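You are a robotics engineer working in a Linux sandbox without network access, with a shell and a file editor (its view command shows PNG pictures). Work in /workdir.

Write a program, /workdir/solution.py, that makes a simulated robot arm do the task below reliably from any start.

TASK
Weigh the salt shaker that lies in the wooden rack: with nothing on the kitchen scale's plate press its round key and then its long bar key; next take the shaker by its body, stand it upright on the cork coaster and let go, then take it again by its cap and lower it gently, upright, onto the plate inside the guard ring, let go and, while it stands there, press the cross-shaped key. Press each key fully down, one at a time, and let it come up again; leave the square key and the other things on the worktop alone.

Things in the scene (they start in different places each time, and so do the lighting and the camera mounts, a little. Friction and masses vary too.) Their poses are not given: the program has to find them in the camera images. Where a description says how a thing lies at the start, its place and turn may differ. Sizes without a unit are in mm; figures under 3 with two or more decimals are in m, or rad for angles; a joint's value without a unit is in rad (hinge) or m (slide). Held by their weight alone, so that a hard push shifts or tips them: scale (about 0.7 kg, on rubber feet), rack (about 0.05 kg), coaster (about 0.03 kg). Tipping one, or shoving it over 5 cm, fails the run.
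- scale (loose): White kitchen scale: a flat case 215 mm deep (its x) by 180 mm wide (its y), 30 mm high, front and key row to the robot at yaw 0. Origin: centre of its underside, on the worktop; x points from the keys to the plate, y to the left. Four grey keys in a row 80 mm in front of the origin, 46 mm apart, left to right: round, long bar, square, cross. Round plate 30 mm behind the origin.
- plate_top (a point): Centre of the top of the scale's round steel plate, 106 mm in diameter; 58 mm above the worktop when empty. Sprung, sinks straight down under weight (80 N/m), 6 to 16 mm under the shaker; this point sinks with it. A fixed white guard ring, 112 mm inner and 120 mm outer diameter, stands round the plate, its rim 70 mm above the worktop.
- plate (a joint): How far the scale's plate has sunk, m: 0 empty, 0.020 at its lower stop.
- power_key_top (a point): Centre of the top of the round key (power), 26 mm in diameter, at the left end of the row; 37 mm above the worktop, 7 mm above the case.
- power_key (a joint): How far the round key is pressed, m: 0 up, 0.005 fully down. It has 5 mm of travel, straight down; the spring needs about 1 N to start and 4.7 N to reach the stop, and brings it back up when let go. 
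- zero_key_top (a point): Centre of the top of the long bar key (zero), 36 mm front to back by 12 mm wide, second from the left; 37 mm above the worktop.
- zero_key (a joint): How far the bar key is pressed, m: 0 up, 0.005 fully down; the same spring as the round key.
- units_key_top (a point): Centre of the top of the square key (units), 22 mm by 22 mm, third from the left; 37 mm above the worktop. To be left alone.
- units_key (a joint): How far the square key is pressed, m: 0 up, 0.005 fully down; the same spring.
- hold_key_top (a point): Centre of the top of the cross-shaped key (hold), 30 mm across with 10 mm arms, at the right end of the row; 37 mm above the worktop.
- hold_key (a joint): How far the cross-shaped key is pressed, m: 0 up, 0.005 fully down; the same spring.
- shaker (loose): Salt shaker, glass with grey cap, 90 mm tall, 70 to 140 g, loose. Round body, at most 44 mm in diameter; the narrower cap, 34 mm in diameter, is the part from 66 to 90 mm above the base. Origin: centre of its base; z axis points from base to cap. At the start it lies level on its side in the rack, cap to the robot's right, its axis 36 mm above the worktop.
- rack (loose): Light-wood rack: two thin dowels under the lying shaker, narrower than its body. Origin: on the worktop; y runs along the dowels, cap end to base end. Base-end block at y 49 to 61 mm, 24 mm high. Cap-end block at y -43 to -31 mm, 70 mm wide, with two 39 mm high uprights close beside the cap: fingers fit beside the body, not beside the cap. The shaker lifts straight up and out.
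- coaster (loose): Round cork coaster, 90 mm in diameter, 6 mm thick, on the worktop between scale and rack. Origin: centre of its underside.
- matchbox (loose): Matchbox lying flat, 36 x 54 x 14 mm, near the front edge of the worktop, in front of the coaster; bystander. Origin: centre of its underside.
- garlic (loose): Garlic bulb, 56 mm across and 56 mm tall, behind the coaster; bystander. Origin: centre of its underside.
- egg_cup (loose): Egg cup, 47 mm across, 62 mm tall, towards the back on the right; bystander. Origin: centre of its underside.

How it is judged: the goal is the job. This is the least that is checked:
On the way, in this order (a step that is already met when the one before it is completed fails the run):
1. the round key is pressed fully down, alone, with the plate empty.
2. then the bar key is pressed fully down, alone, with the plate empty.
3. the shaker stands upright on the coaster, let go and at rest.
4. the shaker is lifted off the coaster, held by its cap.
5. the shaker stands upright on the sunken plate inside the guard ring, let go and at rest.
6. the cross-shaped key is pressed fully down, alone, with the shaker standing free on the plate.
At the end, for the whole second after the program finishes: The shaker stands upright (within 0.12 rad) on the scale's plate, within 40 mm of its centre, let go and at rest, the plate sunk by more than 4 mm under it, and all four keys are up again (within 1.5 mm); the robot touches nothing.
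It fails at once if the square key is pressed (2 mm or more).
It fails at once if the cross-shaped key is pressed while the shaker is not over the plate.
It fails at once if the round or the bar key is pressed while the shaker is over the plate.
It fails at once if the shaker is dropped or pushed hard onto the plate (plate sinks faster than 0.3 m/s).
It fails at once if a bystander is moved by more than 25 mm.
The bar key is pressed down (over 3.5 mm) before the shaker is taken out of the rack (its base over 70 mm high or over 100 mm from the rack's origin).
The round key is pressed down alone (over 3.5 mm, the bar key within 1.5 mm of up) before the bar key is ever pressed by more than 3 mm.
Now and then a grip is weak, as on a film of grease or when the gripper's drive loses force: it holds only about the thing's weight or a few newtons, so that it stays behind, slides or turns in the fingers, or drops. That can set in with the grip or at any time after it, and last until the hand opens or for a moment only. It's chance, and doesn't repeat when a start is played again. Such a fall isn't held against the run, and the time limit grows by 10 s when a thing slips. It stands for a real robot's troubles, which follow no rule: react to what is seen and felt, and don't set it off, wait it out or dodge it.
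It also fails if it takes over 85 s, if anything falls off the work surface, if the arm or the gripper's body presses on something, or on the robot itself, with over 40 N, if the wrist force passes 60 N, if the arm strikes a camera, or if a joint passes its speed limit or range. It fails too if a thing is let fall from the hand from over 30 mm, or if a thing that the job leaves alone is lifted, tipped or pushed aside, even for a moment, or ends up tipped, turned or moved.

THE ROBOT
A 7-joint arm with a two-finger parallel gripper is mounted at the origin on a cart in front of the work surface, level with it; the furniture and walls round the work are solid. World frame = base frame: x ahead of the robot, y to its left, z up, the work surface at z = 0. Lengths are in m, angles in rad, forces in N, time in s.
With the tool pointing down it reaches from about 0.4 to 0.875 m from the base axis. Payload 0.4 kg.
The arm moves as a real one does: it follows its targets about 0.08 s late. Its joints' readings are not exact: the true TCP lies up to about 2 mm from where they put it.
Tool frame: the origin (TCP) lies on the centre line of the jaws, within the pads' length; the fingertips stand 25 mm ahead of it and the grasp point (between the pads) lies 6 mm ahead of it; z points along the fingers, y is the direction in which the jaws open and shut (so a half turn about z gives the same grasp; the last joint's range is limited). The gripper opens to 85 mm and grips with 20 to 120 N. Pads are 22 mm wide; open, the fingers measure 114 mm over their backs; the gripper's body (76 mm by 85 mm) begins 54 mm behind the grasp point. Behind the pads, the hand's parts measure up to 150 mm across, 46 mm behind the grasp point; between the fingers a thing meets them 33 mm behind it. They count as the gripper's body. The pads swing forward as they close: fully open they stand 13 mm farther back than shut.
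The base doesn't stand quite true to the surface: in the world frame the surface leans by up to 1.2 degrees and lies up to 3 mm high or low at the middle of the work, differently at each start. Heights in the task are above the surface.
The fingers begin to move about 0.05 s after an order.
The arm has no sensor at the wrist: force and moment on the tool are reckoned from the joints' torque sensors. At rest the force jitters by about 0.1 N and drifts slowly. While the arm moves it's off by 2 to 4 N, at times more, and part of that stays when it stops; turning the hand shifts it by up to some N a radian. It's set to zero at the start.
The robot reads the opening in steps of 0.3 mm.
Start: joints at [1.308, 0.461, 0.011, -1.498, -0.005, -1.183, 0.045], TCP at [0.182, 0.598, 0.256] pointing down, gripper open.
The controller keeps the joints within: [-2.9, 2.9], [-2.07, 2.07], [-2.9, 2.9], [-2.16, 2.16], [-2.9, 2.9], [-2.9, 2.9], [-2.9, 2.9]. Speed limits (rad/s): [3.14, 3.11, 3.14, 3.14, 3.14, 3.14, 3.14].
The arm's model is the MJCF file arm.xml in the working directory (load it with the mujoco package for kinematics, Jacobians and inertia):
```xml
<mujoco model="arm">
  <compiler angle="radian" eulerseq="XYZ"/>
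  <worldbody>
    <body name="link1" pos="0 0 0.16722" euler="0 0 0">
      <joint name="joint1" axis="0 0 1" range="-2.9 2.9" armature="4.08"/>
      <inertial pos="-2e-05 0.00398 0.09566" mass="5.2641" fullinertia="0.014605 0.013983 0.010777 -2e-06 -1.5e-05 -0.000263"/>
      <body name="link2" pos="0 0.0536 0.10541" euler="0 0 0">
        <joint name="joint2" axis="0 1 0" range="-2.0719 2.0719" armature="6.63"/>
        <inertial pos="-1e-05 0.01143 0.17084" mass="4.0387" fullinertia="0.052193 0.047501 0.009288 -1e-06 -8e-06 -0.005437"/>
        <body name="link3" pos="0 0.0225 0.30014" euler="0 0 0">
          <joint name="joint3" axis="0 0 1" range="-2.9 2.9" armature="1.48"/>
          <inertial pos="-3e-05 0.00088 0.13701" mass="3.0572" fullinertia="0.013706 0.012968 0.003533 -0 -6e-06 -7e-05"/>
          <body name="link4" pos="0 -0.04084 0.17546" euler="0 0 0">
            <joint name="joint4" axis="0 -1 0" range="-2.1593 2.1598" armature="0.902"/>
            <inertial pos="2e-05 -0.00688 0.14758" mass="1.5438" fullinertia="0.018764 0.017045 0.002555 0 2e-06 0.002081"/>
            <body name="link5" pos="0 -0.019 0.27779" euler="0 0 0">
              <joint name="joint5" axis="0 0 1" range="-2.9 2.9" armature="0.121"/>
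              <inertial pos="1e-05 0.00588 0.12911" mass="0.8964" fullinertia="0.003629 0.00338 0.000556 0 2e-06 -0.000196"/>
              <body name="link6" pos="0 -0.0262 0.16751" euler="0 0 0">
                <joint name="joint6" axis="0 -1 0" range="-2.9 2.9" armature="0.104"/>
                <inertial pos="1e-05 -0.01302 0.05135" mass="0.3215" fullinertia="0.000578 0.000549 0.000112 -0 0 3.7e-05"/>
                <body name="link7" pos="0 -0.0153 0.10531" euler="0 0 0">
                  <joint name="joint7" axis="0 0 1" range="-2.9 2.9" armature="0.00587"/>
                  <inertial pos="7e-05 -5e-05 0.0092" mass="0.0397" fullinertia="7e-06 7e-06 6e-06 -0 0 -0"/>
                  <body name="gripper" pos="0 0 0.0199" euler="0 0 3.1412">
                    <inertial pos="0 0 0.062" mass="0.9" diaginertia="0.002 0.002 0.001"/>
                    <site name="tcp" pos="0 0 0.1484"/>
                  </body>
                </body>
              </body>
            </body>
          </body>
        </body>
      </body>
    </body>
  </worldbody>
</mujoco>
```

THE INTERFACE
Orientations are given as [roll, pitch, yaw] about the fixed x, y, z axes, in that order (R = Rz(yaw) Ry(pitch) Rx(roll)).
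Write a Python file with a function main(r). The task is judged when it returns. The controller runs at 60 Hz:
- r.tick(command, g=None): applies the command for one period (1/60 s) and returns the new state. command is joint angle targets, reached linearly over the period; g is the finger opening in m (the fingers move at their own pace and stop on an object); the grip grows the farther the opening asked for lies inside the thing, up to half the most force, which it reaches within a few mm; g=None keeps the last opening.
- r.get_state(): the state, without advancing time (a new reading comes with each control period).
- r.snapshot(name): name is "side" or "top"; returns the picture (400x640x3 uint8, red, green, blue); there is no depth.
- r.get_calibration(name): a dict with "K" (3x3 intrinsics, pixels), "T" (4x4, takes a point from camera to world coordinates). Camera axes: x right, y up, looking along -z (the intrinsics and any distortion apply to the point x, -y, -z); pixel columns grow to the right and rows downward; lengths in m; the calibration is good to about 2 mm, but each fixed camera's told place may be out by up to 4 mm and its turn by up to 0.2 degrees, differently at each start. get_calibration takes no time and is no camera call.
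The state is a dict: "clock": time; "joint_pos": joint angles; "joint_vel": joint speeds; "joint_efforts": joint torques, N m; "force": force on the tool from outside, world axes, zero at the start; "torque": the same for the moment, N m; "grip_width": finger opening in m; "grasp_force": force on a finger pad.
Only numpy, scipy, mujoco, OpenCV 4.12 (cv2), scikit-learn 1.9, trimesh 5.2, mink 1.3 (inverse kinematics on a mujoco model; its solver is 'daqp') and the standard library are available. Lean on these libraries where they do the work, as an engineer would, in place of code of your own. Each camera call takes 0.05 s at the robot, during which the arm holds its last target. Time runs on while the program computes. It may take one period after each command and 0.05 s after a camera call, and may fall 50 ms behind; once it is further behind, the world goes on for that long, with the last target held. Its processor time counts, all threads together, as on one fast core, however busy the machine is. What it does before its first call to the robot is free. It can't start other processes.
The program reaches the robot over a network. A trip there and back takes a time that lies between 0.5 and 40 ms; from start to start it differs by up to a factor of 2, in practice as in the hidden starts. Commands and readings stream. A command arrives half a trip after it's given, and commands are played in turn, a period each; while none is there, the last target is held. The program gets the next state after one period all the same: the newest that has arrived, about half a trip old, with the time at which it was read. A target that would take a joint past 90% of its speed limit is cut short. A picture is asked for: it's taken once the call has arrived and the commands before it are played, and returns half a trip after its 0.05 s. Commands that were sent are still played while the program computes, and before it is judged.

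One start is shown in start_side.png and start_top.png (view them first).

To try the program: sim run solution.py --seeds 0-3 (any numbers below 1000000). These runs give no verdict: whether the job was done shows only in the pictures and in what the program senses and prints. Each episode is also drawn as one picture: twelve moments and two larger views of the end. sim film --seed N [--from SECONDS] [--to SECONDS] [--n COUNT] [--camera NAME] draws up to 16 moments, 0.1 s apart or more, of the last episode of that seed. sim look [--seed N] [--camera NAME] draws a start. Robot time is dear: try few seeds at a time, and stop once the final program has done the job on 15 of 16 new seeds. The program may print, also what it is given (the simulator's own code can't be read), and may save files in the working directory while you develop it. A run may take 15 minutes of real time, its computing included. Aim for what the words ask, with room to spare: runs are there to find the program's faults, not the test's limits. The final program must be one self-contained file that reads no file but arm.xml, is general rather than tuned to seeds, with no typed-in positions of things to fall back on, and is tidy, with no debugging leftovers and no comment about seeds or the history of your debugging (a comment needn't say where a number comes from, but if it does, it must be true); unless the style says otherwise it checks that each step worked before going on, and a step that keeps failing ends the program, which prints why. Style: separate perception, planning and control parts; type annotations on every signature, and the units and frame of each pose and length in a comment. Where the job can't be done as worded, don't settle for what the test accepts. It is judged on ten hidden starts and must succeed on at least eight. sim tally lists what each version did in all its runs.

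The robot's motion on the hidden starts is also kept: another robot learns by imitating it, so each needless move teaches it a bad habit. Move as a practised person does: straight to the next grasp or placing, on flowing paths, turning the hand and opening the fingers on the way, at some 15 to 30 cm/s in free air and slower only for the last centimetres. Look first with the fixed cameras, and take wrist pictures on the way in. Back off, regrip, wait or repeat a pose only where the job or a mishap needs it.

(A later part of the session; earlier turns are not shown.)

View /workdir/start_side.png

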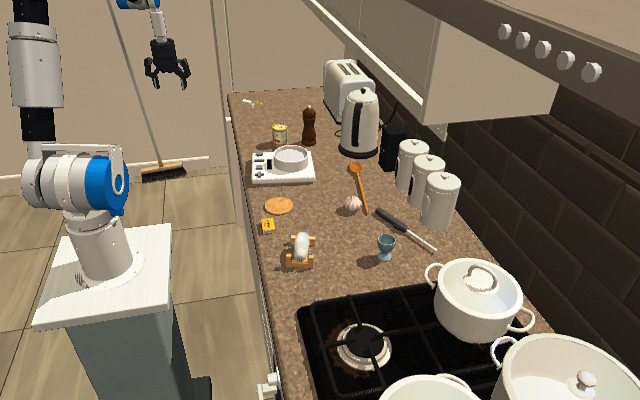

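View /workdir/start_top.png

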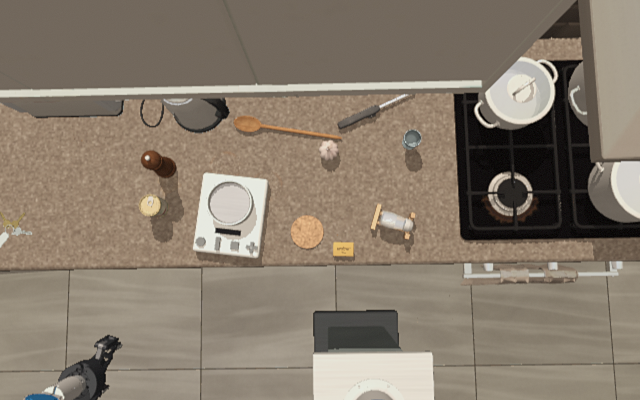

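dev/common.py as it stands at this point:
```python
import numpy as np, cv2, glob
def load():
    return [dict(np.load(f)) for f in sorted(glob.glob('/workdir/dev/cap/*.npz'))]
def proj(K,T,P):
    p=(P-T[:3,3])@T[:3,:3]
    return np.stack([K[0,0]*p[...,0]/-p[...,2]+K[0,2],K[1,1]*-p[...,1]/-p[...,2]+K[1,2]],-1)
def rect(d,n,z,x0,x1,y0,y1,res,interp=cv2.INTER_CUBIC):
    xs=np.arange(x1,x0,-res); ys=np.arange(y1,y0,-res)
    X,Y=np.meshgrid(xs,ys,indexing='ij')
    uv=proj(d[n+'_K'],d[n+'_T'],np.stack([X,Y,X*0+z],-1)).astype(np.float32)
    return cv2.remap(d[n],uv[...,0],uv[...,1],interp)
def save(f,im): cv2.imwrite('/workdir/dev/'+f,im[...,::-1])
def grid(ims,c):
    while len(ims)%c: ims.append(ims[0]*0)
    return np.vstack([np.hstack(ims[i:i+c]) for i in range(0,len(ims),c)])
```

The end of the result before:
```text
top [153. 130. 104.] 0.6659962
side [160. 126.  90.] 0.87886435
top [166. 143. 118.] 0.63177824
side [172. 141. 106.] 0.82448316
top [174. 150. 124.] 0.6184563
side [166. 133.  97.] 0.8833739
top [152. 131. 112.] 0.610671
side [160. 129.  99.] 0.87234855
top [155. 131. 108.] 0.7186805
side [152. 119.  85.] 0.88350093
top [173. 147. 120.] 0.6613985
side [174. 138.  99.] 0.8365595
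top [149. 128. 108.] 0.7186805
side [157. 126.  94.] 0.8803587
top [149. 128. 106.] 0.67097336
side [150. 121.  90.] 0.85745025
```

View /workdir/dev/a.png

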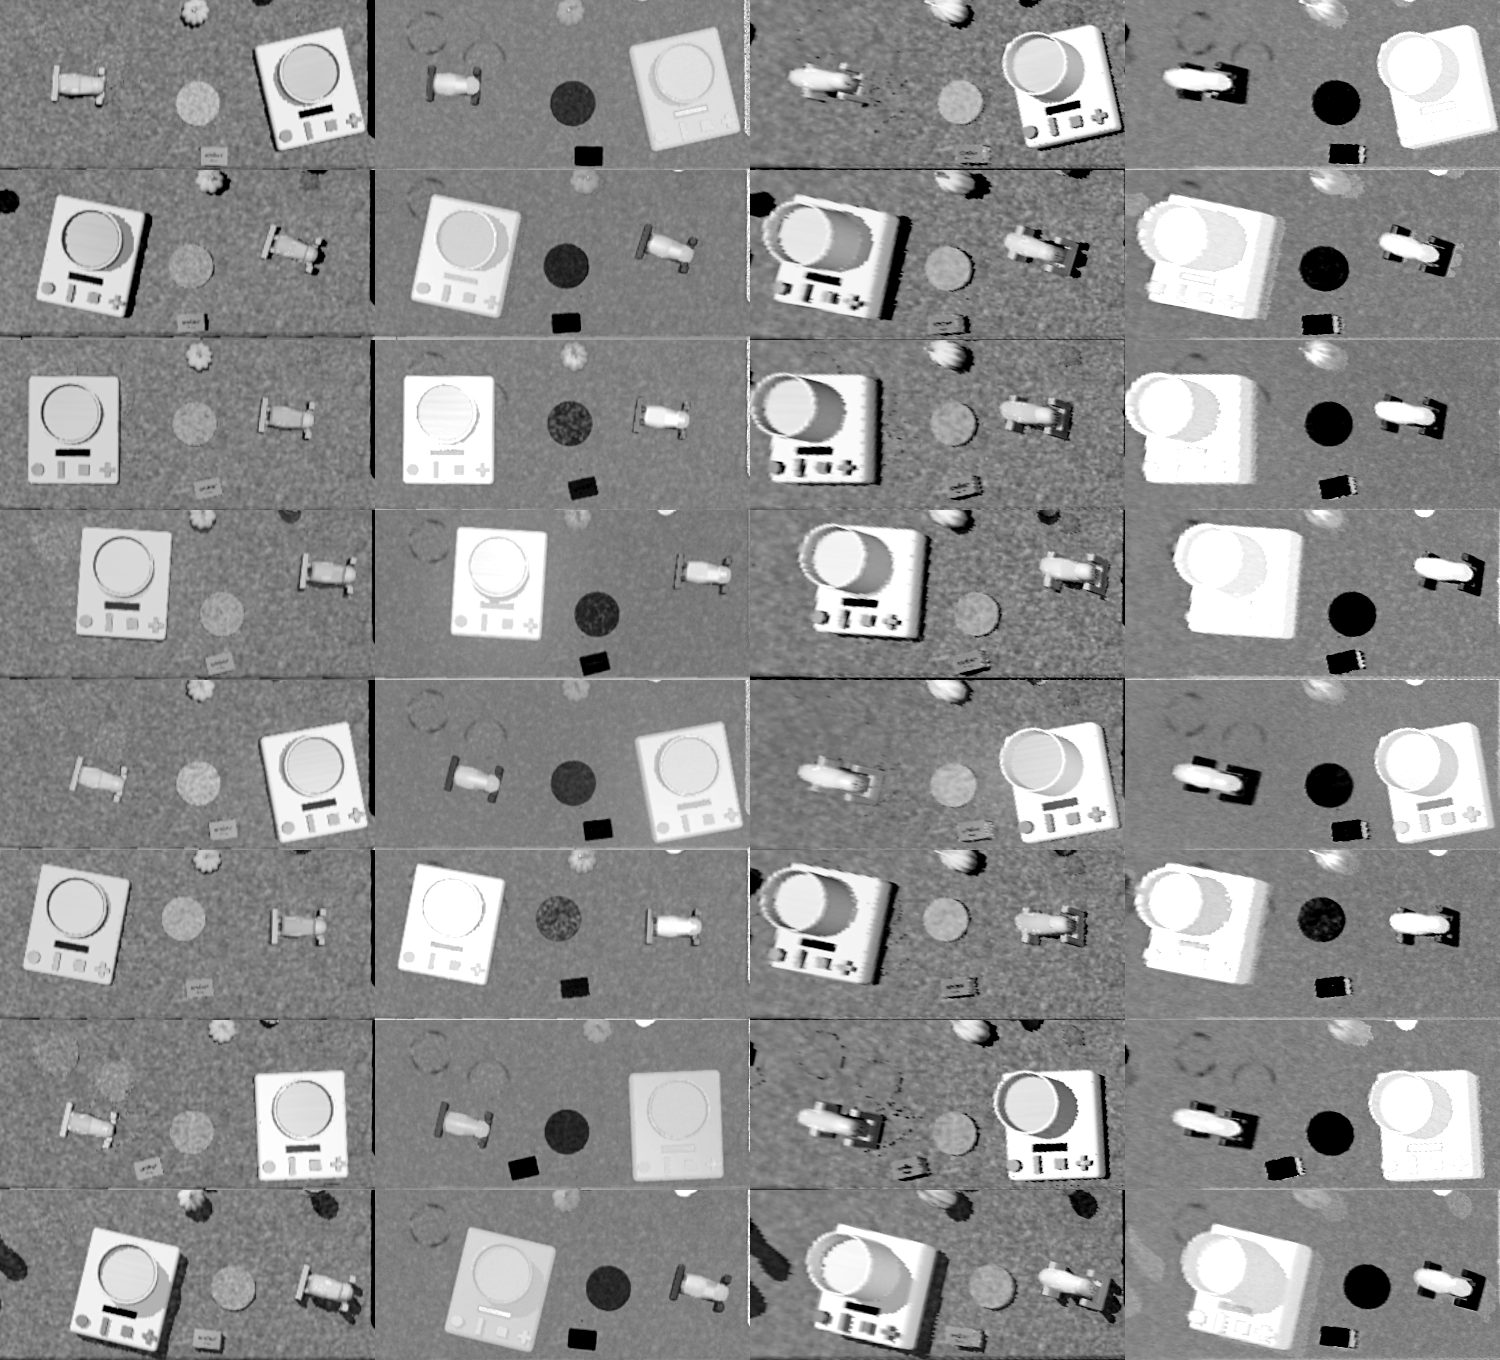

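```bash
cd /workdir/dev; cat > p0_head.py <<'E'
"""Weigh the salt shaker: switch on and zero the scale, stand the shaker on the coaster,
carry it by its cap onto the plate and press the hold key.

Parts: geometry, perception, planning, control, and the job that joins them.
Units are m, rad, s and N. A Pose is a 4x4 matrix that takes a thing's own coordinates (m)
to the world (base) frame, unless its comment names another frame.
"""
from __future__ import annotations

from dataclasses import dataclass, field
from typing import Any, Callable

import cv2
import mink
import mujoco
import numpy as np
from scipy.ndimage import convolve1d
from scipy.optimize import least_squares
from scipy.spatial.transform import Rotation

Array = np.ndarray
Pose = np.ndarray

cv2.setNumThreads(1)

# ======================================================================================
# Geometry
# ======================================================================================

# Scale, m, in the scale's frame.
CASE_SIZE = (0.215, 0.180)
CASE_TOP = 0.030
KEY_X = -0.080
KEY_Y = {"round": 0.069, "bar": 0.023, "square": -0.023, "cross": -0.069}
KEY_TOP = 0.037
KEY_TRAVEL = 0.005
PLATE_X = 0.030
PLATE_TOP = 0.058
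PLATE_SINK = 0.011  # under a shaker of middling weight
RING_INNER, RING_OUTER, RING_TOP = 0.056, 0.060, 0.070

# Coaster, m, in its own frame.
COASTER_RADIUS, COASTER_TOP = 0.045, 0.006

# Rack, m, in its own frame. Blocks: centre x, centre y, size x, size y, height.
RACK_BLOCKS = ((0.0, 0.055, 0.070, 0.012, 0.024),
               (0.029, -0.037, 0.012, 0.012, 0.039),
               (-0.029, -0.037, 0.012, 0.012, 0.039))
RACK_SHAKER_BASE = (0.0, 0.045, 0.036)

# Shaker, m, in its own frame. Profile: height above the base, radius.
SHAKER_PROFILE = np.array([(0.000, 0.018), (0.012, 0.021), (0.028, 0.022), (0.046, 0.0195),
                           (0.066, 0.017), (0.080, 0.0165), (0.087, 0.012), (0.090, 0.006)])
SHAKER_MIDDLE = 0.045
BODY_WIDTH, CAP_WIDTH = 0.044, 0.034

# Hand, m, in the tool frame.
FINGERTIP = 0.025  # ahead of the TCP, fingers shut
GRASP_POINT = 0.006  # ahead of the TCP
WRIST_BACK = 0.274  # from the TCP back to the sixth joint


class JobError(Exception):
    """A step that cannot be done; the message says why."""


def make_pose(position: Any = (0.0, 0.0, 0.0), rotvec: Any = (0.0, 0.0, 0.0)) -> Pose:
    """Pose from a position (m) and a rotation vector (rad), both in the parent frame."""
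    pose = np.eye(4)
    pose[:3, :3] = cv2.Rodrigues(np.array(rotvec, float))[0]
    pose[:3, 3] = position
    return pose


def shifted(pose: Pose, offset: Any) -> Pose:
    """The pose moved by an offset (m, parent frame)."""
    return make_pose(offset) @ pose


def transform(pose: Pose, points: Any) -> Array:
    """Points (..., 3; m) taken from the pose's own frame to its parent frame."""
    return np.asarray(points) @ pose[:3, :3].T + pose[:3, 3]


def unit(vectors: Array) -> Array:
    """Vectors (..., n) scaled to length one."""
    return vectors / np.maximum(np.linalg.norm(vectors, axis=-1, keepdims=True), 1e-9)


def angle_between(a: Array, b: Array) -> float:
    """Angle (rad) between two unit vectors."""
    return float(np.arccos(np.clip(a @ b, -1.0, 1.0)))


def axis_pose(position: Array, axis: Array) -> Pose:
    """Pose at a position (m) whose z axis is the unit vector given, both in the parent frame."""
    normal = np.cross((0.0, 0.0, 1.0), axis) + (1e-9, 0.0, 0.0)
    return make_pose(position, normal / np.linalg.norm(normal) * np.arccos(np.clip(axis[2], -1, 1)))


E
cat > p1_survey.py <<'E'
# ======================================================================================
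# Perception
# ======================================================================================

CAMERAS = ("top", "side")
SEARCH_X, SEARCH_Y = (0.37, 0.80), (-0.32, 0.50)  # stretch of worktop that is searched; m, world
CELL = 0.0025  # m, side of a cell in maps of that stretch
MAP_X, MAP_Y = np.arange(*SEARCH_X, CELL), np.arange(*SEARCH_Y, CELL)
LOG_LEVEL = np.log(np.arange(256, dtype=np.float32) + 8.0)


@dataclass
class Camera:
    intrinsics: Array  # 3x3, pixels
    pose: Pose  # camera in the world frame; it looks along -z

    def project(self, points: Array) -> Array:
        """Pixels (column, row) of points (..., 3; m, world)."""
        local = (points - self.pose[:3, 3]) @ self.pose[:3, :3]
        ray = local[..., :2] / local[..., 2:] * (-1.0, 1.0)
        return ray * np.diag(self.intrinsics)[:2] + self.intrinsics[:2, 2]


def sample(image: Array, pixels: Array) -> Array:
    """Bilinear samples of a one-channel image at pixels (..., 2; column, row)."""
    grid = pixels.astype(np.float32).reshape(-1, pixels.shape[-2], 2)
    values = cv2.remap(image, grid, None, cv2.INTER_LINEAR, borderMode=cv2.BORDER_REPLICATE)
    return values.reshape(pixels.shape[:-1])


def map_points(height: float) -> Array:
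    """The map's cells (rows along x, columns along y) as points at a height (m, world)."""
    return np.stack(np.broadcast_arrays(MAP_X[:, None], MAP_Y[None, :], height), axis=-1)


class View:
    """A picture as two log ratios to the worktop's colour, so that the lighting drops out.

    tint: blue over red; above 0 for white and grey things, below 0 for wood and cork.
    light: brightness.
    """

    def __init__(self, image: Array, camera: Camera) -> None:
        red, green, blue = (cv2.LUT(channel, LOG_LEVEL) for channel in cv2.split(image))
        self.camera = camera
        self.tint, self.light = blue - red, (red + green + blue) / 3.0
        worktop = camera.project(map_points(0.0)[::4, ::4])
        self.tint -= np.median(sample(self.tint, worktop))
        self.light -= np.median(sample(self.light, worktop))

    def maps(self, height: float) -> tuple[Array, Array]:
        """Tint and light, resampled on the map's cells at a height (m, world)."""
        pixels = self.camera.project(map_points(height))
        return sample(self.tint, pixels), sample(self.light, pixels)


def maximise(score: Callable[[Array], Array], start: Array, spread: Array,
             rounds: int = 6, count: int = 96) -> tuple[Array, float]:
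    """Cross-entropy search on a score that takes a batch of guesses; returns the best and its score."""
    noise = np.random.default_rng(0).standard_normal((rounds, count, len(start)))
    noise[:, 0] = 0.0
    for draw in noise:
        guesses = start + draw * spread
        elite = guesses[np.argsort(score(guesses))[-count // 8:]]
        start, spread = elite.mean(axis=0), 0.35 * spread + 0.65 * elite.std(axis=0)
    return start, float(score(start[None])[0])


@dataclass
class Prism:
    """Upright prism whose outline shows as a step in a view's tint or light."""
    points: Array  # (n, 2) along the outline; m, the thing's frame
    normals: Array  # (n, 2) outward
    bottom: float  # m above the worktop
    top: float
    channel: str
    sign: float  # +1 where the channel is higher inside than outside


def circle(x: float, y: float, radius: float, count: int) -> tuple[Array, Array]:
    """Outline points (m, the thing's frame) and outward normals of a circle."""
    angles = np.linspace(0.0, 2.0 * np.pi, count, endpoint=False)
    normals = np.stack([np.cos(angles), np.sin(angles)], axis=1)
    return (x, y) + radius * normals, normals


def rectangle(x: float, y: float, size_x: float, size_y: float, step: float) -> tuple[Array, Array]:
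    """Outline points (m, the thing's frame), a step (m) apart, and outward normals of a rectangle."""
    size, points, normals = np.array([size_x, size_y]), [], []
    for normal in np.array([(1.0, 0.0), (-1.0, 0.0), (0.0, 1.0), (0.0, -1.0)]):
        along = np.abs(normal[::-1])
        count = max(2, round(size @ along / step))
        for share in np.linspace(-0.38, 0.38, count):
            points.append((x, y) + size * (normal / 2.0 + share * along))
            normals.append(normal)
    return np.array(points), np.array(normals)


def key_prism(outline: tuple[Array, Array]) -> Prism:
    """A grey key on the white case."""
    return Prism(*outline, CASE_TOP, KEY_TOP, "light", -1.0)


OUTLINES = {
    "scale": [Prism(*rectangle(0.0, 0.0, *CASE_SIZE, 0.012), 0.003, CASE_TOP - 0.001, "tint", 1.0),
              key_prism(circle(KEY_X, KEY_Y["round"], 0.013, 12)),
              key_prism(rectangle(KEY_X, KEY_Y["bar"], 0.036, 0.012, 0.007)),
              key_prism(rectangle(KEY_X, KEY_Y["square"], 0.022, 0.022, 0.007)),
              key_prism(circle(KEY_X, KEY_Y["cross"], 0.015, 4))],
    "coaster": [Prism(*circle(0.0, 0.0, COASTER_RADIUS, 60), 0.0, COASTER_TOP, "tint", -1.0)],
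    "rack": [Prism(*rectangle(*block[:4], 0.004), 0.0, block[4], "tint", -1.0) for block in RACK_BLOCKS],
}
OUTLINE_HEIGHT = {"scale": 0.022, "coaster": 0.003, "rack": 0.025}  # m above the worktop, mean
PROFILE_HEIGHTS = np.linspace(0.002, 0.084, 14)  # m above the shaker's base
PROFILE_RADII = np.interp(PROFILE_HEIGHTS, *SHAKER_PROFILE.T)


def outline_edges(name: str, view: View, place: Array) -> list[tuple[Array, Array, Array]]:
    """A thing's silhouette from about a place (x, y in m, yaw; world), as groups of:
    the signed image, points (m, the thing's frame) and their outward normals."""
    eye = transform(np.linalg.inv(make_pose((*place[:2], 0.0), (0.0, 0.0, place[2]))), view.camera.pose[:3, 3])
    edges = []
    for prism in OUTLINES[name]:
        faces_camera = np.sum((eye[:2] - prism.points) * prism.normals, axis=1) > 0.0
        points = np.column_stack([prism.points, np.where(faces_camera, prism.bottom, prism.top)])
        edges.append((prism.sign * getattr(view, prism.channel), points, np.pad(prism.normals, ((0, 0), (0, 1)))))
    if name == "rack":
        axis = np.array([0.0, -1.0, 0.0])
        centres = RACK_SHAKER_BASE + PROFILE_HEIGHTS[:, None] * axis
        across = unit(np.cross(axis, eye - centres))
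        normals = np.vstack([across, -across])
        edges.append((view.tint, np.vstack([centres, centres]) + np.tile(PROFILE_RADII, 2)[:, None] * normals, normals))
    return edges


def fit_outline(name: str, view: View, place: Array, spread: float) -> tuple[Array, float]:
    """Refine a place (x, y in m, yaw; world, on z = 0) within about a spread (m) by the
    contrast across the thing's outline; returns the place and the mean contrast."""
    edges = outline_edges(name, view, place)

    def contrast(places: Array, reach: float) -> Array:
        cos, sin = np.cos(places[:, 2:]), np.sin(places[:, 2:])
        steps = []
        for image, points, normals in edges:
            x, y, z = np.vstack([points - reach * normals, points + reach * normals]).T
            world = np.stack(np.broadcast_arrays(places[:, :1] + cos * x - sin * y,
                                                 places[:, 1:2] + sin * x + cos * y, z), axis=-1)
            inside, outside = np.split(sample(image, view.camera.project(world)), 2, axis=1)
            steps.append(np.clip(inside - outside, -0.4, 0.4))
        return np.hstack(steps).mean(axis=1)

    place, _ = maximise(lambda p: contrast(p, 0.004), place, np.array([spread, spread, 0.04]), 4, 64)
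    return maximise(lambda p: contrast(p, 0.0015), place, np.array([0.001, 0.001, 0.01]), 4, 48)


def best_match(feature: Array, template: Array) -> tuple[float, Array]:
    """Best correlation of a centred template with a map, and where it is (x, y; m, world)."""
    response = cv2.filter2D(feature, -1, template.astype(np.float32), borderType=cv2.BORDER_CONSTANT)
    row, column = np.unravel_index(np.argmax(response), response.shape)
    return float(response[row, column]), np.array([MAP_X[row], MAP_Y[column]])


def rough_places(view: View) -> dict[str, Array]:
    """Rough places (x, y in m, yaw; world) of scale, coaster and rack in the view from above."""
    tint, light = view.maps(CASE_TOP)
    pale = ((tint > 0.08) & (light > 0.05)).astype(np.uint8)
    blobs, _ = cv2.findContours(cv2.morphologyEx(pale, cv2.MORPH_OPEN, np.ones((3, 3), np.uint8)),
                                cv2.RETR_EXTERNAL, cv2.CHAIN_APPROX_SIMPLE)
    if not blobs:
        raise JobError("the scale is not in the picture")
    case = max(blobs, key=cv2.contourArea)
    corners = cv2.boxPoints(cv2.minAreaRect(case))[:, ::-1] * CELL + (MAP_X[0], MAP_Y[0])
    depth = max(corners[1] - corners[0], corners[2] - corners[1], key=np.linalg.norm)
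    places = {"scale": np.array([*corners.mean(axis=0), np.arctan(depth[1] / depth[0])])}

    x, y = np.mgrid[-30:31, -30:31] * CELL
    tint = np.clip(tint, -0.12, 0.12) * (light > -0.1)
    cv2.drawContours(tint, [cv2.convexHull(case)], -1, 0.0, cv2.FILLED)
    matches = []
    for yaw in np.arange(-0.9, 0.91, 0.1):
        u, v = np.cos(yaw) * x + np.sin(yaw) * y, np.cos(yaw) * y - np.sin(yaw) * x
        radius = np.interp(RACK_SHAKER_BASE[1] - v, *SHAKER_PROFILE.T, left=0.0, right=0.0)
        template = 1.0 * (np.abs(u) < radius) - 0.5 * ((np.abs(u) >= radius) & (np.abs(u) < radius + 0.01) & (radius > 0))
        for block_x, block_y, size_x, size_y, _ in RACK_BLOCKS:
            template[(np.abs(u - block_x) < size_x / 2) & (np.abs(v - block_y) < size_y / 2)] = -1.5
        matches.append((*best_match(tint, template), yaw))
    _, position, yaw = max(matches, key=lambda match: match[0])
    places["rack"] = np.array([*position, yaw])

    warmth = np.clip(-view.maps(COASTER_TOP)[0], 0.0, 0.12)
    radius = np.hypot(x, y)
    _, position = best_match(warmth, 2.0 * (radius < COASTER_RADIUS) - 1.0 * (radius < COASTER_RADIUS + 0.012))
    places["coaster"] = np.array([*position, 0.0])
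    return places


class Survey:
    """Poses of scale, coaster and rack, fused from both cameras and from what the hand touches.

    Unknowns: the things' places, the worktop's height and lean, and each camera's error of
    place and turn; the last two are held by priors from their stated tolerances.
    """

    THINGS = ("scale", "coaster", "rack")
    MIN_CONTRAST = 0.04
    PIXEL_NOISE = 0.35
    TOUCH_NOISE = 0.001  # m
    PRIOR = np.array([0.002, 0.011, 0.011] + 2 * (3 * [0.002] + 3 * [0.0017]))  # m and rad

    def __init__(self, views: dict[str, View]) -> None:
        self.views = views
        self.pixels: dict[str, list[Array]] = {name: [] for name in CAMERAS}
        self.yaws: list[float] = []  # rad, world
        self.touches: list[tuple[Array, float]] = []
        rough, start = rough_places(views["top"]), []
        for thing in self.THINGS:
            from_top, contrast = fit_outline(thing, views["top"], rough[thing], 0.003)
            if contrast < self.MIN_CONTRAST:
                raise JobError(f"the {thing} cannot be made out in the picture")
            from_side, _ = fit_outline(thing, views["side"], from_top, 0.007)
            for name, place in zip(CAMERAS, (from_top, from_side)):
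                self.pixels[name].append(views[name].camera.project(np.array([*place[:2], OUTLINE_HEIGHT[thing]])))
            self.yaws.append(0.7 * from_top[2] + 0.3 * from_side[2])
            start.extend(from_top[:2])
        self.middle = np.append(np.reshape(start, (3, 2)).mean(axis=0), 0.0)  # m, world
        self.unknowns = np.concatenate([np.zeros(len(self.PRIOR)), start])
        self._solve()

    def add_touch(self, point: Array, height: float) -> None:
        """Use a touched point (m, world) of known height above the worktop (m)."""
        self.touches.append((point, height))
        self._solve()

    def height_of(self, points: Array) -> Array:
        """Height (m) of points (..., 3; m, world) above the worktop."""
        return (points - self.worktop[:3, 3]) @ self.up

    def _unpack(self, unknowns: Array) -> None:
        height, *lean = unknowns[:3]
        self.worktop = make_pose(self.middle + (0.0, 0.0, height), (*lean, 0.0)) @ make_pose(-self.middle)
        self.up = self.worktop[:3, 2]
        self.cameras = {}
        for name, error in zip(CAMERAS, unknowns[3:15].reshape(2, 6)):
            told = self.views[name].camera
            self.cameras[name] = Camera(told.intrinsics, told.pose @ make_pose(error[:3], error[3:]))

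    def _residuals(self, unknowns: Array) -> Array:
        self._unpack(unknowns)
        heights = [OUTLINE_HEIGHT[thing] for thing in self.THINGS]
        points = transform(self.worktop, np.column_stack([unknowns[15:].reshape(3, 2), heights]))
        seen = [(self.cameras[name].project(points) - self.pixels[name]).ravel() / self.PIXEL_NOISE for name in CAMERAS]
        felt = [(self.height_of(point) - height) / self.TOUCH_NOISE for point, height in self.touches]
        return np.concatenate([unknowns[:15] / self.PRIOR, *seen, felt])

    def _solve(self) -> None:
        self.unknowns = least_squares(self._residuals, self.unknowns, method="lm", ftol=1e-3).x
        self._unpack(self.unknowns)
        self.scale, self.coaster, self.rack = (
            self.worktop @ make_pose((*place, 0.0), (0.0, 0.0, yaw))
            for place, yaw in zip(self.unknowns[15:].reshape(3, 2), self.yaws))


E
cat p0_head.py p1_survey.py > per.py; cat > t1.py <<'E'
from common import *
import per as S, time
np.set_printoptions(precision=2,suppress=True,linewidth=200)
ims=[]
for d in load():
    t=time.process_time()
    V={n:S.View(d[n],S.Camera(d[n+'_K'],d[n+'_T'])) for n in S.CAMERAS}
    s=S.Survey(V); t=time.process_time()-t
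    r=S.rough_places(V['top']); o=''
    for th in s.THINGS:
        a,ca=S.fit_outline(th,V['top'],r[th],.003); b,cb=S.fit_outline(th,V['side'],a,.007)
        o+=f" {th} {a} {(b-a)*1000} {ca:.2f} {cb:.2f}"
    print('%.2f'%t,o); print('    ',s.unknowns[:3]*[1000,57,57],s._residuals(s.unknowns)[15:], (s._residuals(s.unknowns)**2).sum())
    for n in S.CAMERAS:
      for th in ('scale','rack'):
        P=getattr(s,th); c=s.cameras[n].project(S.transform(P,[-.05*(th=='scale'),0,.02])).astype(int); h=45 if th=='scale' else 30; f=220/(2*h)
        im=cv2.resize(d[n][c[1]-h:c[1]+h,c[0]-h:c[0]+h],(220,220),interpolation=cv2.INTER_CUBIC)
        for _,p,_ in S.outline_edges(th,V[n],np.array([P[0,3],P[1,3],s.yaws[s.THINGS.index(th)]])):
            for u in (s.cameras[n].project(S.transform(P,p))-(c-h)+.5)*f-.5: cv2.circle(im,tuple(np.round(u).astype(int)),1,(255,0,0),-1)
        ims.append(im)
save('a.png',grid(ims,8))
E
python t1.py
```

View /workdir/dev/a.png

```text
0.49  scale [ 0.54 -0.12  0.22] [ 5.79 -5.87  8.86] 0.18 0.14 coaster [ 0.51  0.11 -0.05] [ 5.39 -6.35 -6.19] 0.15 0.26 rack [ 0.55  0.34 -0.06] [  4.27  -8.52 -28.59] 0.10 0.12
     [-0.74 -0.09  0.04] [ 0.15 -0.39 -0.04 -0.13  0.08  0.21 -0.41 -0.05 -0.12  0.12  0.23 -0.28] 3.5892530851754434
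0.45  scale [ 0.51 -0.1   0.04] [ 0.17 -8.78 -5.52] 0.14 0.16 coaster [ 0.5   0.12 -0.02] [ 1.09 -5.64  0.71] 0.17 0.22 rack [ 0.51  0.32 -0.23] [ 0.38 -8.36 -4.27] 0.09 0.10
     [-0.97  0.25  0.05] [ 0.38  0.   -0.4  -0.15  0.21  0.07 -0.07 -0.52 -0.07  0.78  0.04 -0.52] 3.1772877736106193
0.30  scale [ 0.55  0.32 -0.2 ] [-1.53 10.13  2.06] 0.17 0.18 coaster [ 0.53  0.12 -0.03] [-1.9   5.89 -2.93] 0.16 0.24 rack [ 0.56 -0.09 -0.32] [-5.72 -8.25  5.99] 0.08 0.11
     [-0.07  1.6   0.26] [ 0.07 -0.06 -0.93 -0.29  0.88  0.53 -0.09 -0.12 -0.05  1.73  0.3  -1.39] 14.874998419739338
0.38  scale [ 0.56  0.39 -0.24] [-2.96  9.09  8.15] 0.19 0.17 coaster [ 0.55  0.18 -0.  ] [ -3.29   5.97 -27.47] 0.15 0.24 rack [ 0.56 -0.01  0.15] [-4.41  2.82  1.38] 0.10 0.13
     [0.53 0.41 0.01] [-0.08 -0.03 -0.11 -0.06  0.06  0.3   0.    0.21 -0.03  0.25  0.28 -0.25] 2.3949005305128557
0.38  scale [ 0.54  0.35 -0.01] [ 1.52  2.23 -8.71] 0.18 0.15 coaster [ 0.55  0.11 -0.02] [3.56 2.04 6.25] 0.14 0.22 rack [ 0.56 -0.08 -0.14] [4.27 1.27 0.04] 0.07 0.10
     [ 0.26 -0.01 -0.  ] [-0.06  0.54 -0.06 -0.19  0.12 -0.53  0.7  -0.1  -0.19  0.18 -0.54  0.04] 2.344702614011421
0.33  scale [ 0.53 -0.12 -0.11] [-0.74 -5.24  7.87] 0.16 0.19 coaster [0.52 0.1  0.01] [ -0.4    2.21 -21.83] 0.06 0.20 rack [ 0.56  0.32 -0.31] [ -4.24  -2.78 -33.15] 0.06 0.10
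     [-0.34  0.35  0.22] [ 0.72 -0.5  -0.98 -0.35  0.31  0.87 -0.62 -0.79 -0.09  1.86  0.94 -1.14] 10.476610334419973
0.27  scale [ 0.57  0.25 -0.06] [ 4.12 10.39 -9.28] 0.14 0.16 coaster [ 0.51  0.06 -0.07] [ 3.76  9.92 19.09] 0.14 0.28 rack [ 0.59 -0.17 -0.12] [  2.8   16.99 -20.31] 0.06 0.12
     [ 1.77 -0.85 -0.38] [-0.09 -0.42  0.54 -0.39 -0.82  0.72 -0.45  0.43 -0.59 -0.72  0.88  0.71] 11.370866417450298
0.28  scale [ 0.59  0.35 -0.24] [ -2.67   7.37 -10.07] 0.21 0.18 coaster [ 0.54  0.14 -0.03] [-3.65  4.12 -8.01] 0.15 0.22 rack [ 0.57 -0.07 -0.1 ] [-4.68  0.49 -2.8 ] 0.08 0.12
     [0.3  0.48 0.01] [-0.06 -0.12 -0.11  0.04  0.09  0.29 -0.13  0.22  0.07  0.19  0.27 -0.26] 2.1817430872270926
0.28  scale [ 0.52 -0.13  0.19] [ -0.94   3.78 -14.72] 0.14 0.13 coaster [ 0.52  0.1  -0.06] [-0.72  9.17 20.34] 0.12 0.20 rack [ 0.52  0.3  -0.25] [-1.57  9.09  6.83] 0.10 0.13
     [0.81 0.33 0.01] [ 0.31 -0.16 -0.55 -0.04  0.09  0.28 -0.2  -0.34  0.09  0.95  0.31 -0.29] 3.494252950243048
0.27  scale [ 0.59 -0.11 -0.01] [ -8.49  -0.43 -28.77] 0.15 0.15 coaster [ 0.55  0.12 -0.06] [ -9.35   2.54 -13.97] 0.09 0.19 rack [ 0.57  0.32 -0.27] [-10.87  -0.26   5.16] 0.08 0.10
     [-0.07  0.08  0.13] [ 0.29 -0.2  -0.48  0.15  0.13  0.48 -0.26 -0.32  0.31  0.79  0.54 -0.54] 6.676449324389244
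0.29  scale [ 0.57  0.35 -0.18] [ 2.46 -5.4   2.12] 0.15 0.13 coaster [ 0.58  0.13 -0.07] [  2.44  -4.78 -18.2 ] 0.08 0.19 rack [ 0.57 -0.11 -0.01] [  1.85   5.34 -28.39] 0.05 0.10
     [ 0.03 -0.9   0.13] [-0.16 -0.25  0.84 -0.36 -0.7   0.51 -0.24  0.5  -0.66 -1.37  0.65  0.75] 8.071786535067487
0.29  scale [ 0.52  0.25 -0.23] [ 5.15 -1.09 -0.74] 0.18 0.15 coaster [ 0.53  0.03 -0.05] [ 7.49  3.72 11.37] 0.17 0.21 rack [ 0.52 -0.16 -0.26] [7.07 4.13 3.78] 0.12 0.14
     [ 0.47 -0.52 -0.02] [ 0.2   0.3  -0.31 -0.44  0.06 -0.19  0.3  -0.58 -0.38  0.69 -0.18 -0.01] 4.516261902747967
```

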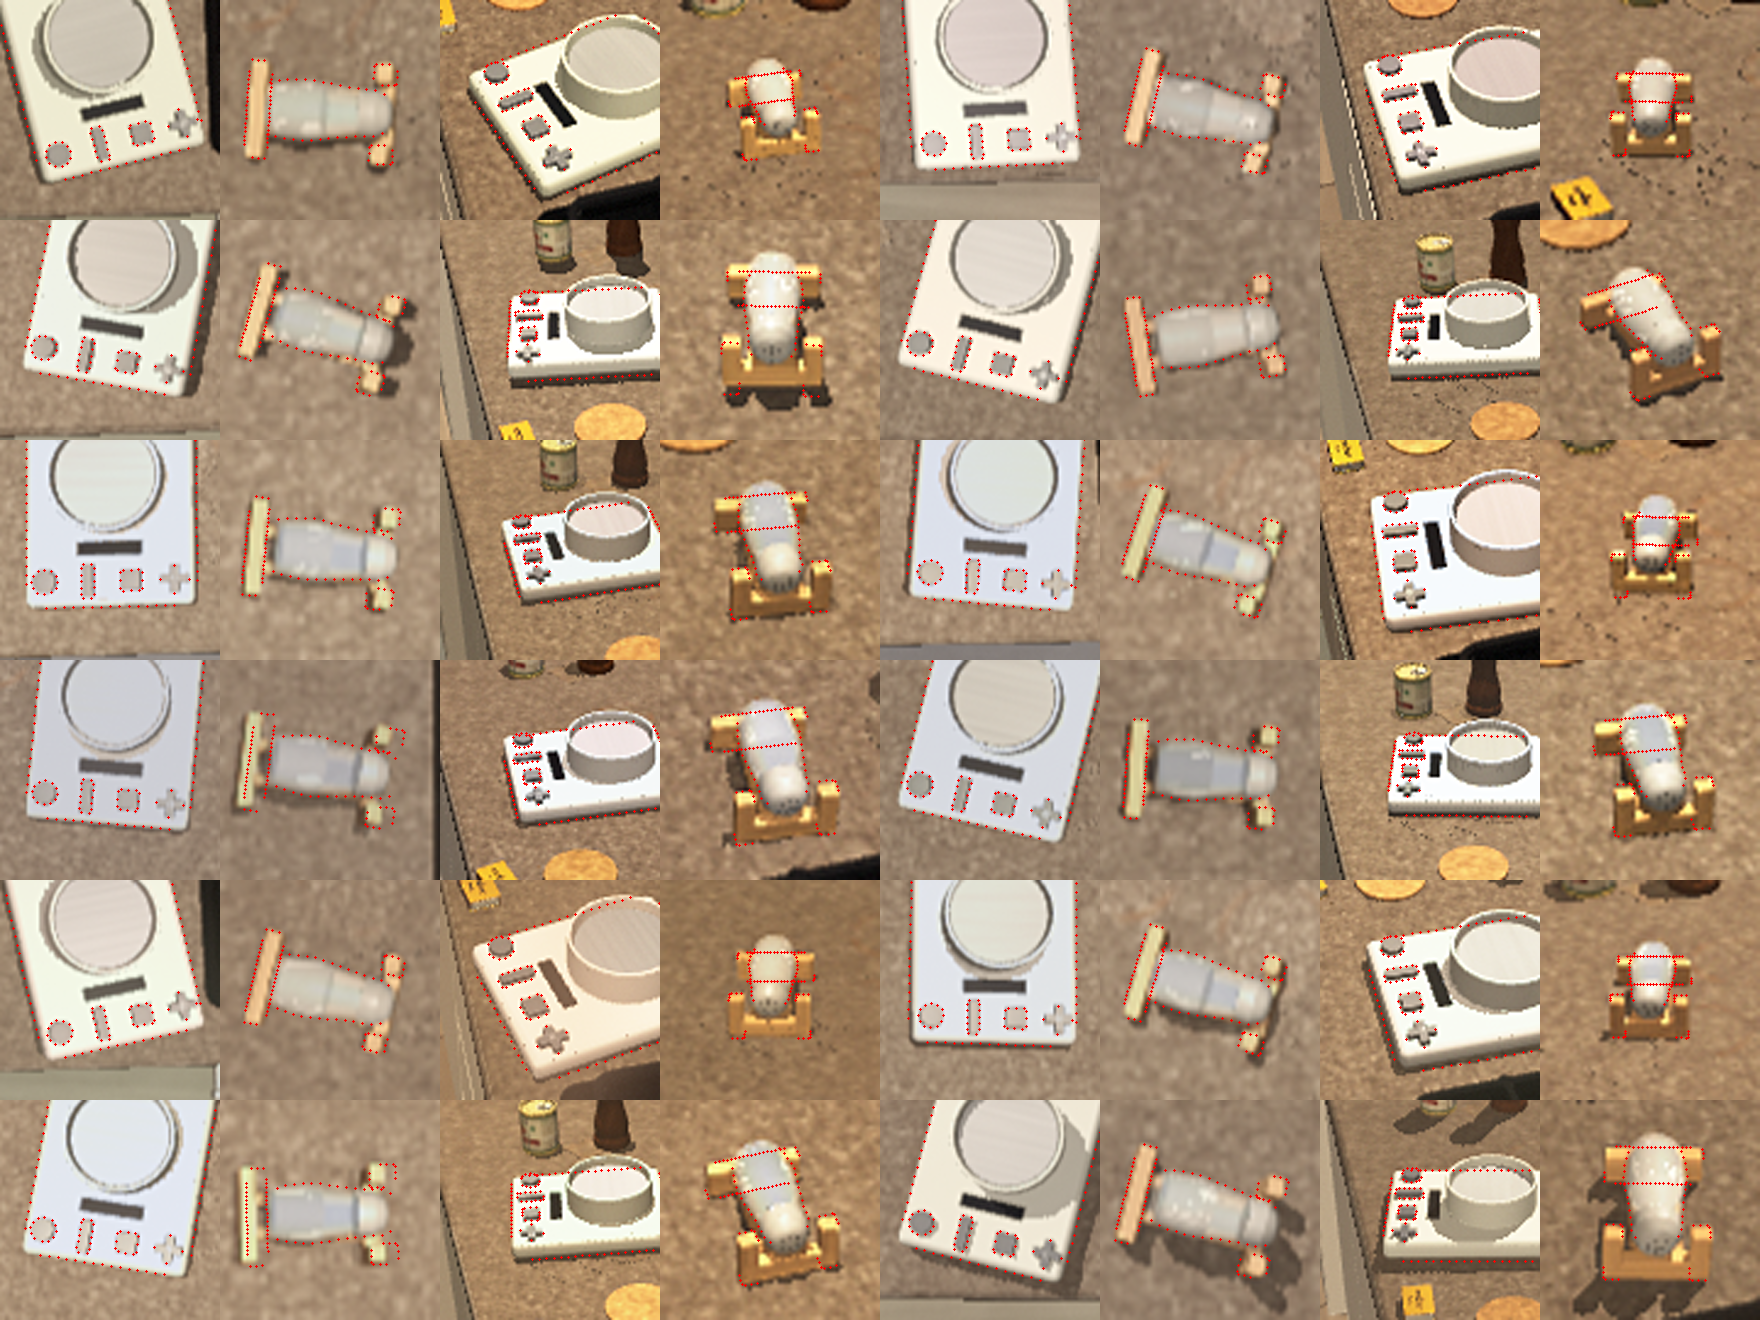

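```bash
cd /workdir/dev; python - <<'E'
s=open('p1_survey.py').read()
s=s.replace('''    """A picture as two log ratios to the worktop's colour, so that the lighting drops out.

    tint: blue over red; above 0 for white and grey things, below 0 for wood and cork.
    light: brightness.
''','''    """A picture as log ratios to the worktop's colour, so that the lighting drops out.

    tint: blue over red; above 0 for white and grey things, and hardly changed by shadows.
    light: brightness.
    warmth: bright and yellow; above 0 for wood and cork.
''')
s=s.replace('''self.light -= np.median(sample(self.light, worktop))
''','''self.light -= np.median(sample(self.light, worktop))
        self.warmth = 0.4 * np.clip(self.light, 0.0, 0.4) - self.tint
''')
s=s.replace('''    def maps(self, height: float) -> tuple[Array, Array]:
        """Tint and light, resampled on the map's cells at a height (m, world)."""
        pixels = self.camera.project(map_points(height))
        return sample(self.tint, pixels), sample(self.light, pixels)''','''    def maps(self, height: float) -> tuple[Array, Array, Array]:
        """Tint, light and warmth, resampled on the map's cells at a height (m, world)."""
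        pixels = self.camera.project(map_points(height))
        return sample(self.tint, pixels), sample(self.light, pixels), sample(self.warmth, pixels)''')
s=s.replace('COASTER_TOP, "tint", -1.0)','COASTER_TOP, "warmth", 1.0)').replace('block[4], "tint", -1.0)','block[4], "warmth", 1.0)')
s=s.replace("in a view's tint or light","in one channel of a view")
s=s.replace('''        across = unit(np.cross(axis, eye - centres))
''','''        for index, (image, points, normals) in enumerate(edges):
            off_ray = np.linalg.norm(np.cross(unit(points - eye)[:, None], centres - eye), axis=-1)
            in_sight = np.all(off_ray > PROFILE_RADII, axis=1)
            edges[index] = (image, points[in_sight], normals[in_sight])
        across = unit(np.cross(axis, eye - centres))
''')
s=s.replace("    return edges\n","    return [edge for edge in edges if len(edge[1])]\n")
s=s.replace("tint, light = view.maps(CASE_TOP)","tint, light, warmth = view.maps(CASE_TOP)")
s=s.replace('''    tint = np.clip(tint, -0.12, 0.12) * (light > -0.1)
''','''    tint = (np.clip(tint, 0.0, 0.12) - np.clip(warmth, 0.0, 0.12)) * (light > -0.1)
''')
s=s.replace("np.clip(-view.maps(COASTER_TOP)[0], 0.0, 0.12)","np.clip(view.maps(COASTER_TOP)[2], 0.0, 0.12)")
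s=s.replace("    tint = (np.clip(tint, 0.0","    glass_less_wood = (np.clip(tint, 0.0").replace("cv2.drawContours(tint,","cv2.drawContours(glass_less_wood,").replace("best_match(tint,","best_match(glass_less_wood,")
open('p1_survey.py','w').write(s)
s=open('p0_head.py').read()
s=s.replace("               (0.029, -0.037","               (0.0, -0.037, 0.070, 0.012, 0.016),\n               (0.029, -0.037")
open('p0_head.py','w').write(s)
E
cat p0_head.py p1_survey.py > per.py; OMP_NUM_THREADS=1 python t1.py
```

View /workdir/dev/a.png

```text
0.46  scale [ 0.54 -0.12  0.22] [ 5.79 -5.87  8.86] 0.18 0.14 coaster [ 0.51  0.11 -0.05] [  5.54  -6.23 -34.44] 0.21 0.29 rack [ 0.55  0.34 -0.06] [  4.67  -7.94 -10.14] 0.12 0.16
     [-0.71 -0.05  0.03] [ 0.14 -0.34 -0.02 -0.13  0.07  0.16 -0.36 -0.06 -0.13  0.09  0.17 -0.23] 3.395973349667534
0.36  scale [ 0.51 -0.1   0.04] [ 0.17 -8.78 -5.52] 0.14 0.16 coaster [ 0.5   0.12 -0.02] [  1.19  -5.84 -16.41] 0.21 0.24 rack [ 0.51  0.32 -0.24] [ 1.28 -4.94  7.42] 0.13 0.14
     [-0.86  0.48  0.02] [ 0.28  0.05 -0.12 -0.12  0.03 -0.01 -0.01 -0.4  -0.1   0.26 -0.02 -0.07] 2.147508130621377
0.39  scale [ 0.55  0.32 -0.2 ] [-1.53 10.13  2.06] 0.17 0.18 coaster [ 0.53  0.12 -0.03] [-1.96  5.69  0.78] 0.19 0.27 rack [ 0.56 -0.09 -0.32] [-2.69  1.4   6.46] 0.11 0.17
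     [0.53 0.62 0.04] [-0.16  0.05 -0.1  -0.02  0.16  0.1   0.11  0.33  0.01  0.18  0.06 -0.26] 2.3437184621936114
0.38  scale [ 0.56  0.39 -0.24] [-2.96  9.09  8.15] 0.19 0.17 coaster [ 0.55  0.18 -0.02] [ -3.28   5.62 -15.74] 0.19 0.26 rack [ 0.56 -0.01  0.16] [-4.54  2.41  2.08] 0.13 0.18
     [0.49 0.45 0.01] [-0.09 -0.02 -0.09 -0.09  0.06  0.32  0.01  0.25 -0.06  0.22  0.3  -0.26] 2.463409009635899
0.36  scale [ 0.54  0.35 -0.01] [ 1.52  2.23 -8.71] 0.18 0.15 coaster [ 0.55  0.11 -0.02] [ 3.58  2.05 11.89] 0.17 0.23 rack [ 0.56 -0.08 -0.14] [4.14 1.69 3.21] 0.09 0.16
     [ 0.29 -0.05 -0.  ] [-0.06  0.52 -0.02 -0.22  0.07 -0.46  0.67 -0.08 -0.24  0.12 -0.47  0.08] 2.119470613929606
0.34  scale [ 0.53 -0.12 -0.11] [-0.74 -5.24  7.87] 0.16 0.19 coaster [ 0.52  0.1  -0.01] [ -0.76   2.35 -17.66] 0.11 0.23 rack [ 0.56  0.32 -0.32] [ -0.67   9.65 -10.84] 0.07 0.14
     [ 0.05  1.1  -0.04] [ 0.43 -0.39 -0.18  0.05 -0.21  0.36 -0.45 -0.42  0.11  0.29  0.51  0.31] 4.9749421385061305
0.36  scale [ 0.57  0.25 -0.06] [ 4.12 10.39 -9.28] 0.14 0.16 coaster [ 0.51  0.06 -0.06] [3.67 9.86 4.37] 0.18 0.29 rack [ 0.59 -0.16 -0.12] [  1.78   7.86 -11.31] 0.09 0.19
     [1.2  0.06 0.09] [ 0.04 -0.27 -0.16 -0.33 -0.12  0.52 -0.33  0.07 -0.29  0.42  0.5  -0.09] 3.735181250648196
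0.33  scale [ 0.59  0.35 -0.24] [ -2.67   7.37 -10.07] 0.21 0.18 coaster [ 0.55  0.14 -0.08] [ -4.06   3.96 -43.04] 0.19 0.24 rack [ 0.57 -0.07 -0.09] [-4.57  0.34 -6.21] 0.12 0.18
     [0.28 0.49 0.01] [-0.06 -0.15 -0.11  0.18  0.1   0.19 -0.18  0.25  0.23  0.14  0.17 -0.24] 2.2120406032081403
0.43  scale [ 0.52 -0.13  0.19] [ -0.94   3.78 -14.72] 0.14 0.13 coaster [ 0.52  0.1  -0.03] [ -0.68   9.27 -18.12] 0.18 0.23 rack [ 0.52  0.3  -0.26] [-1.12 11.19 11.85] 0.12 0.17
     [0.88 0.48 0.01] [ 0.26 -0.15 -0.4  -0.01 -0.02  0.24 -0.18 -0.29  0.08  0.68  0.29 -0.04] 3.2478462444780143
0.41  scale [ 0.59 -0.11 -0.01] [ -8.49  -0.43 -28.77] 0.15 0.15 coaster [ 0.55  0.12 -0.02] [ -9.95   2.11 -44.22] 0.15 0.22 rack [ 0.57  0.32 -0.27] [-10.93   0.76   6.31] 0.11 0.15
     [-0.06  0.14  0.09] [ 0.25 -0.3  -0.36  0.3   0.05  0.44 -0.35 -0.22  0.43  0.5   0.52 -0.34] 6.441457010621527
0.34  scale [ 0.57  0.35 -0.18] [ 2.46 -5.4   2.12] 0.15 0.13 coaster [ 0.59  0.13 -0.05] [ 1.96 -5.26 22.92] 0.13 0.21 rack [ 0.57 -0.1  -0.03] [  1.84  -3.39 -11.07] 0.08 0.16
     [-0.52 -0.08  0.02] [-0.01 -0.16  0.19 -0.03 -0.07  0.07 -0.19  0.09 -0.09 -0.33  0.08  0.07] 1.114086002720489
0.36  scale [ 0.52  0.25 -0.23] [ 5.15 -1.09 -0.74] 0.18 0.15 coaster [ 0.53  0.03 -0.05] [ 7.25  3.47 21.38] 0.19 0.23 rack [ 0.52 -0.16 -0.26] [6.95 3.76 9.09] 0.13 0.22
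     [ 0.44 -0.49 -0.02] [ 0.19  0.27 -0.31 -0.38  0.07 -0.2   0.26 -0.55 -0.32  0.67 -0.2  -0.01] 4.1442628086660775
```

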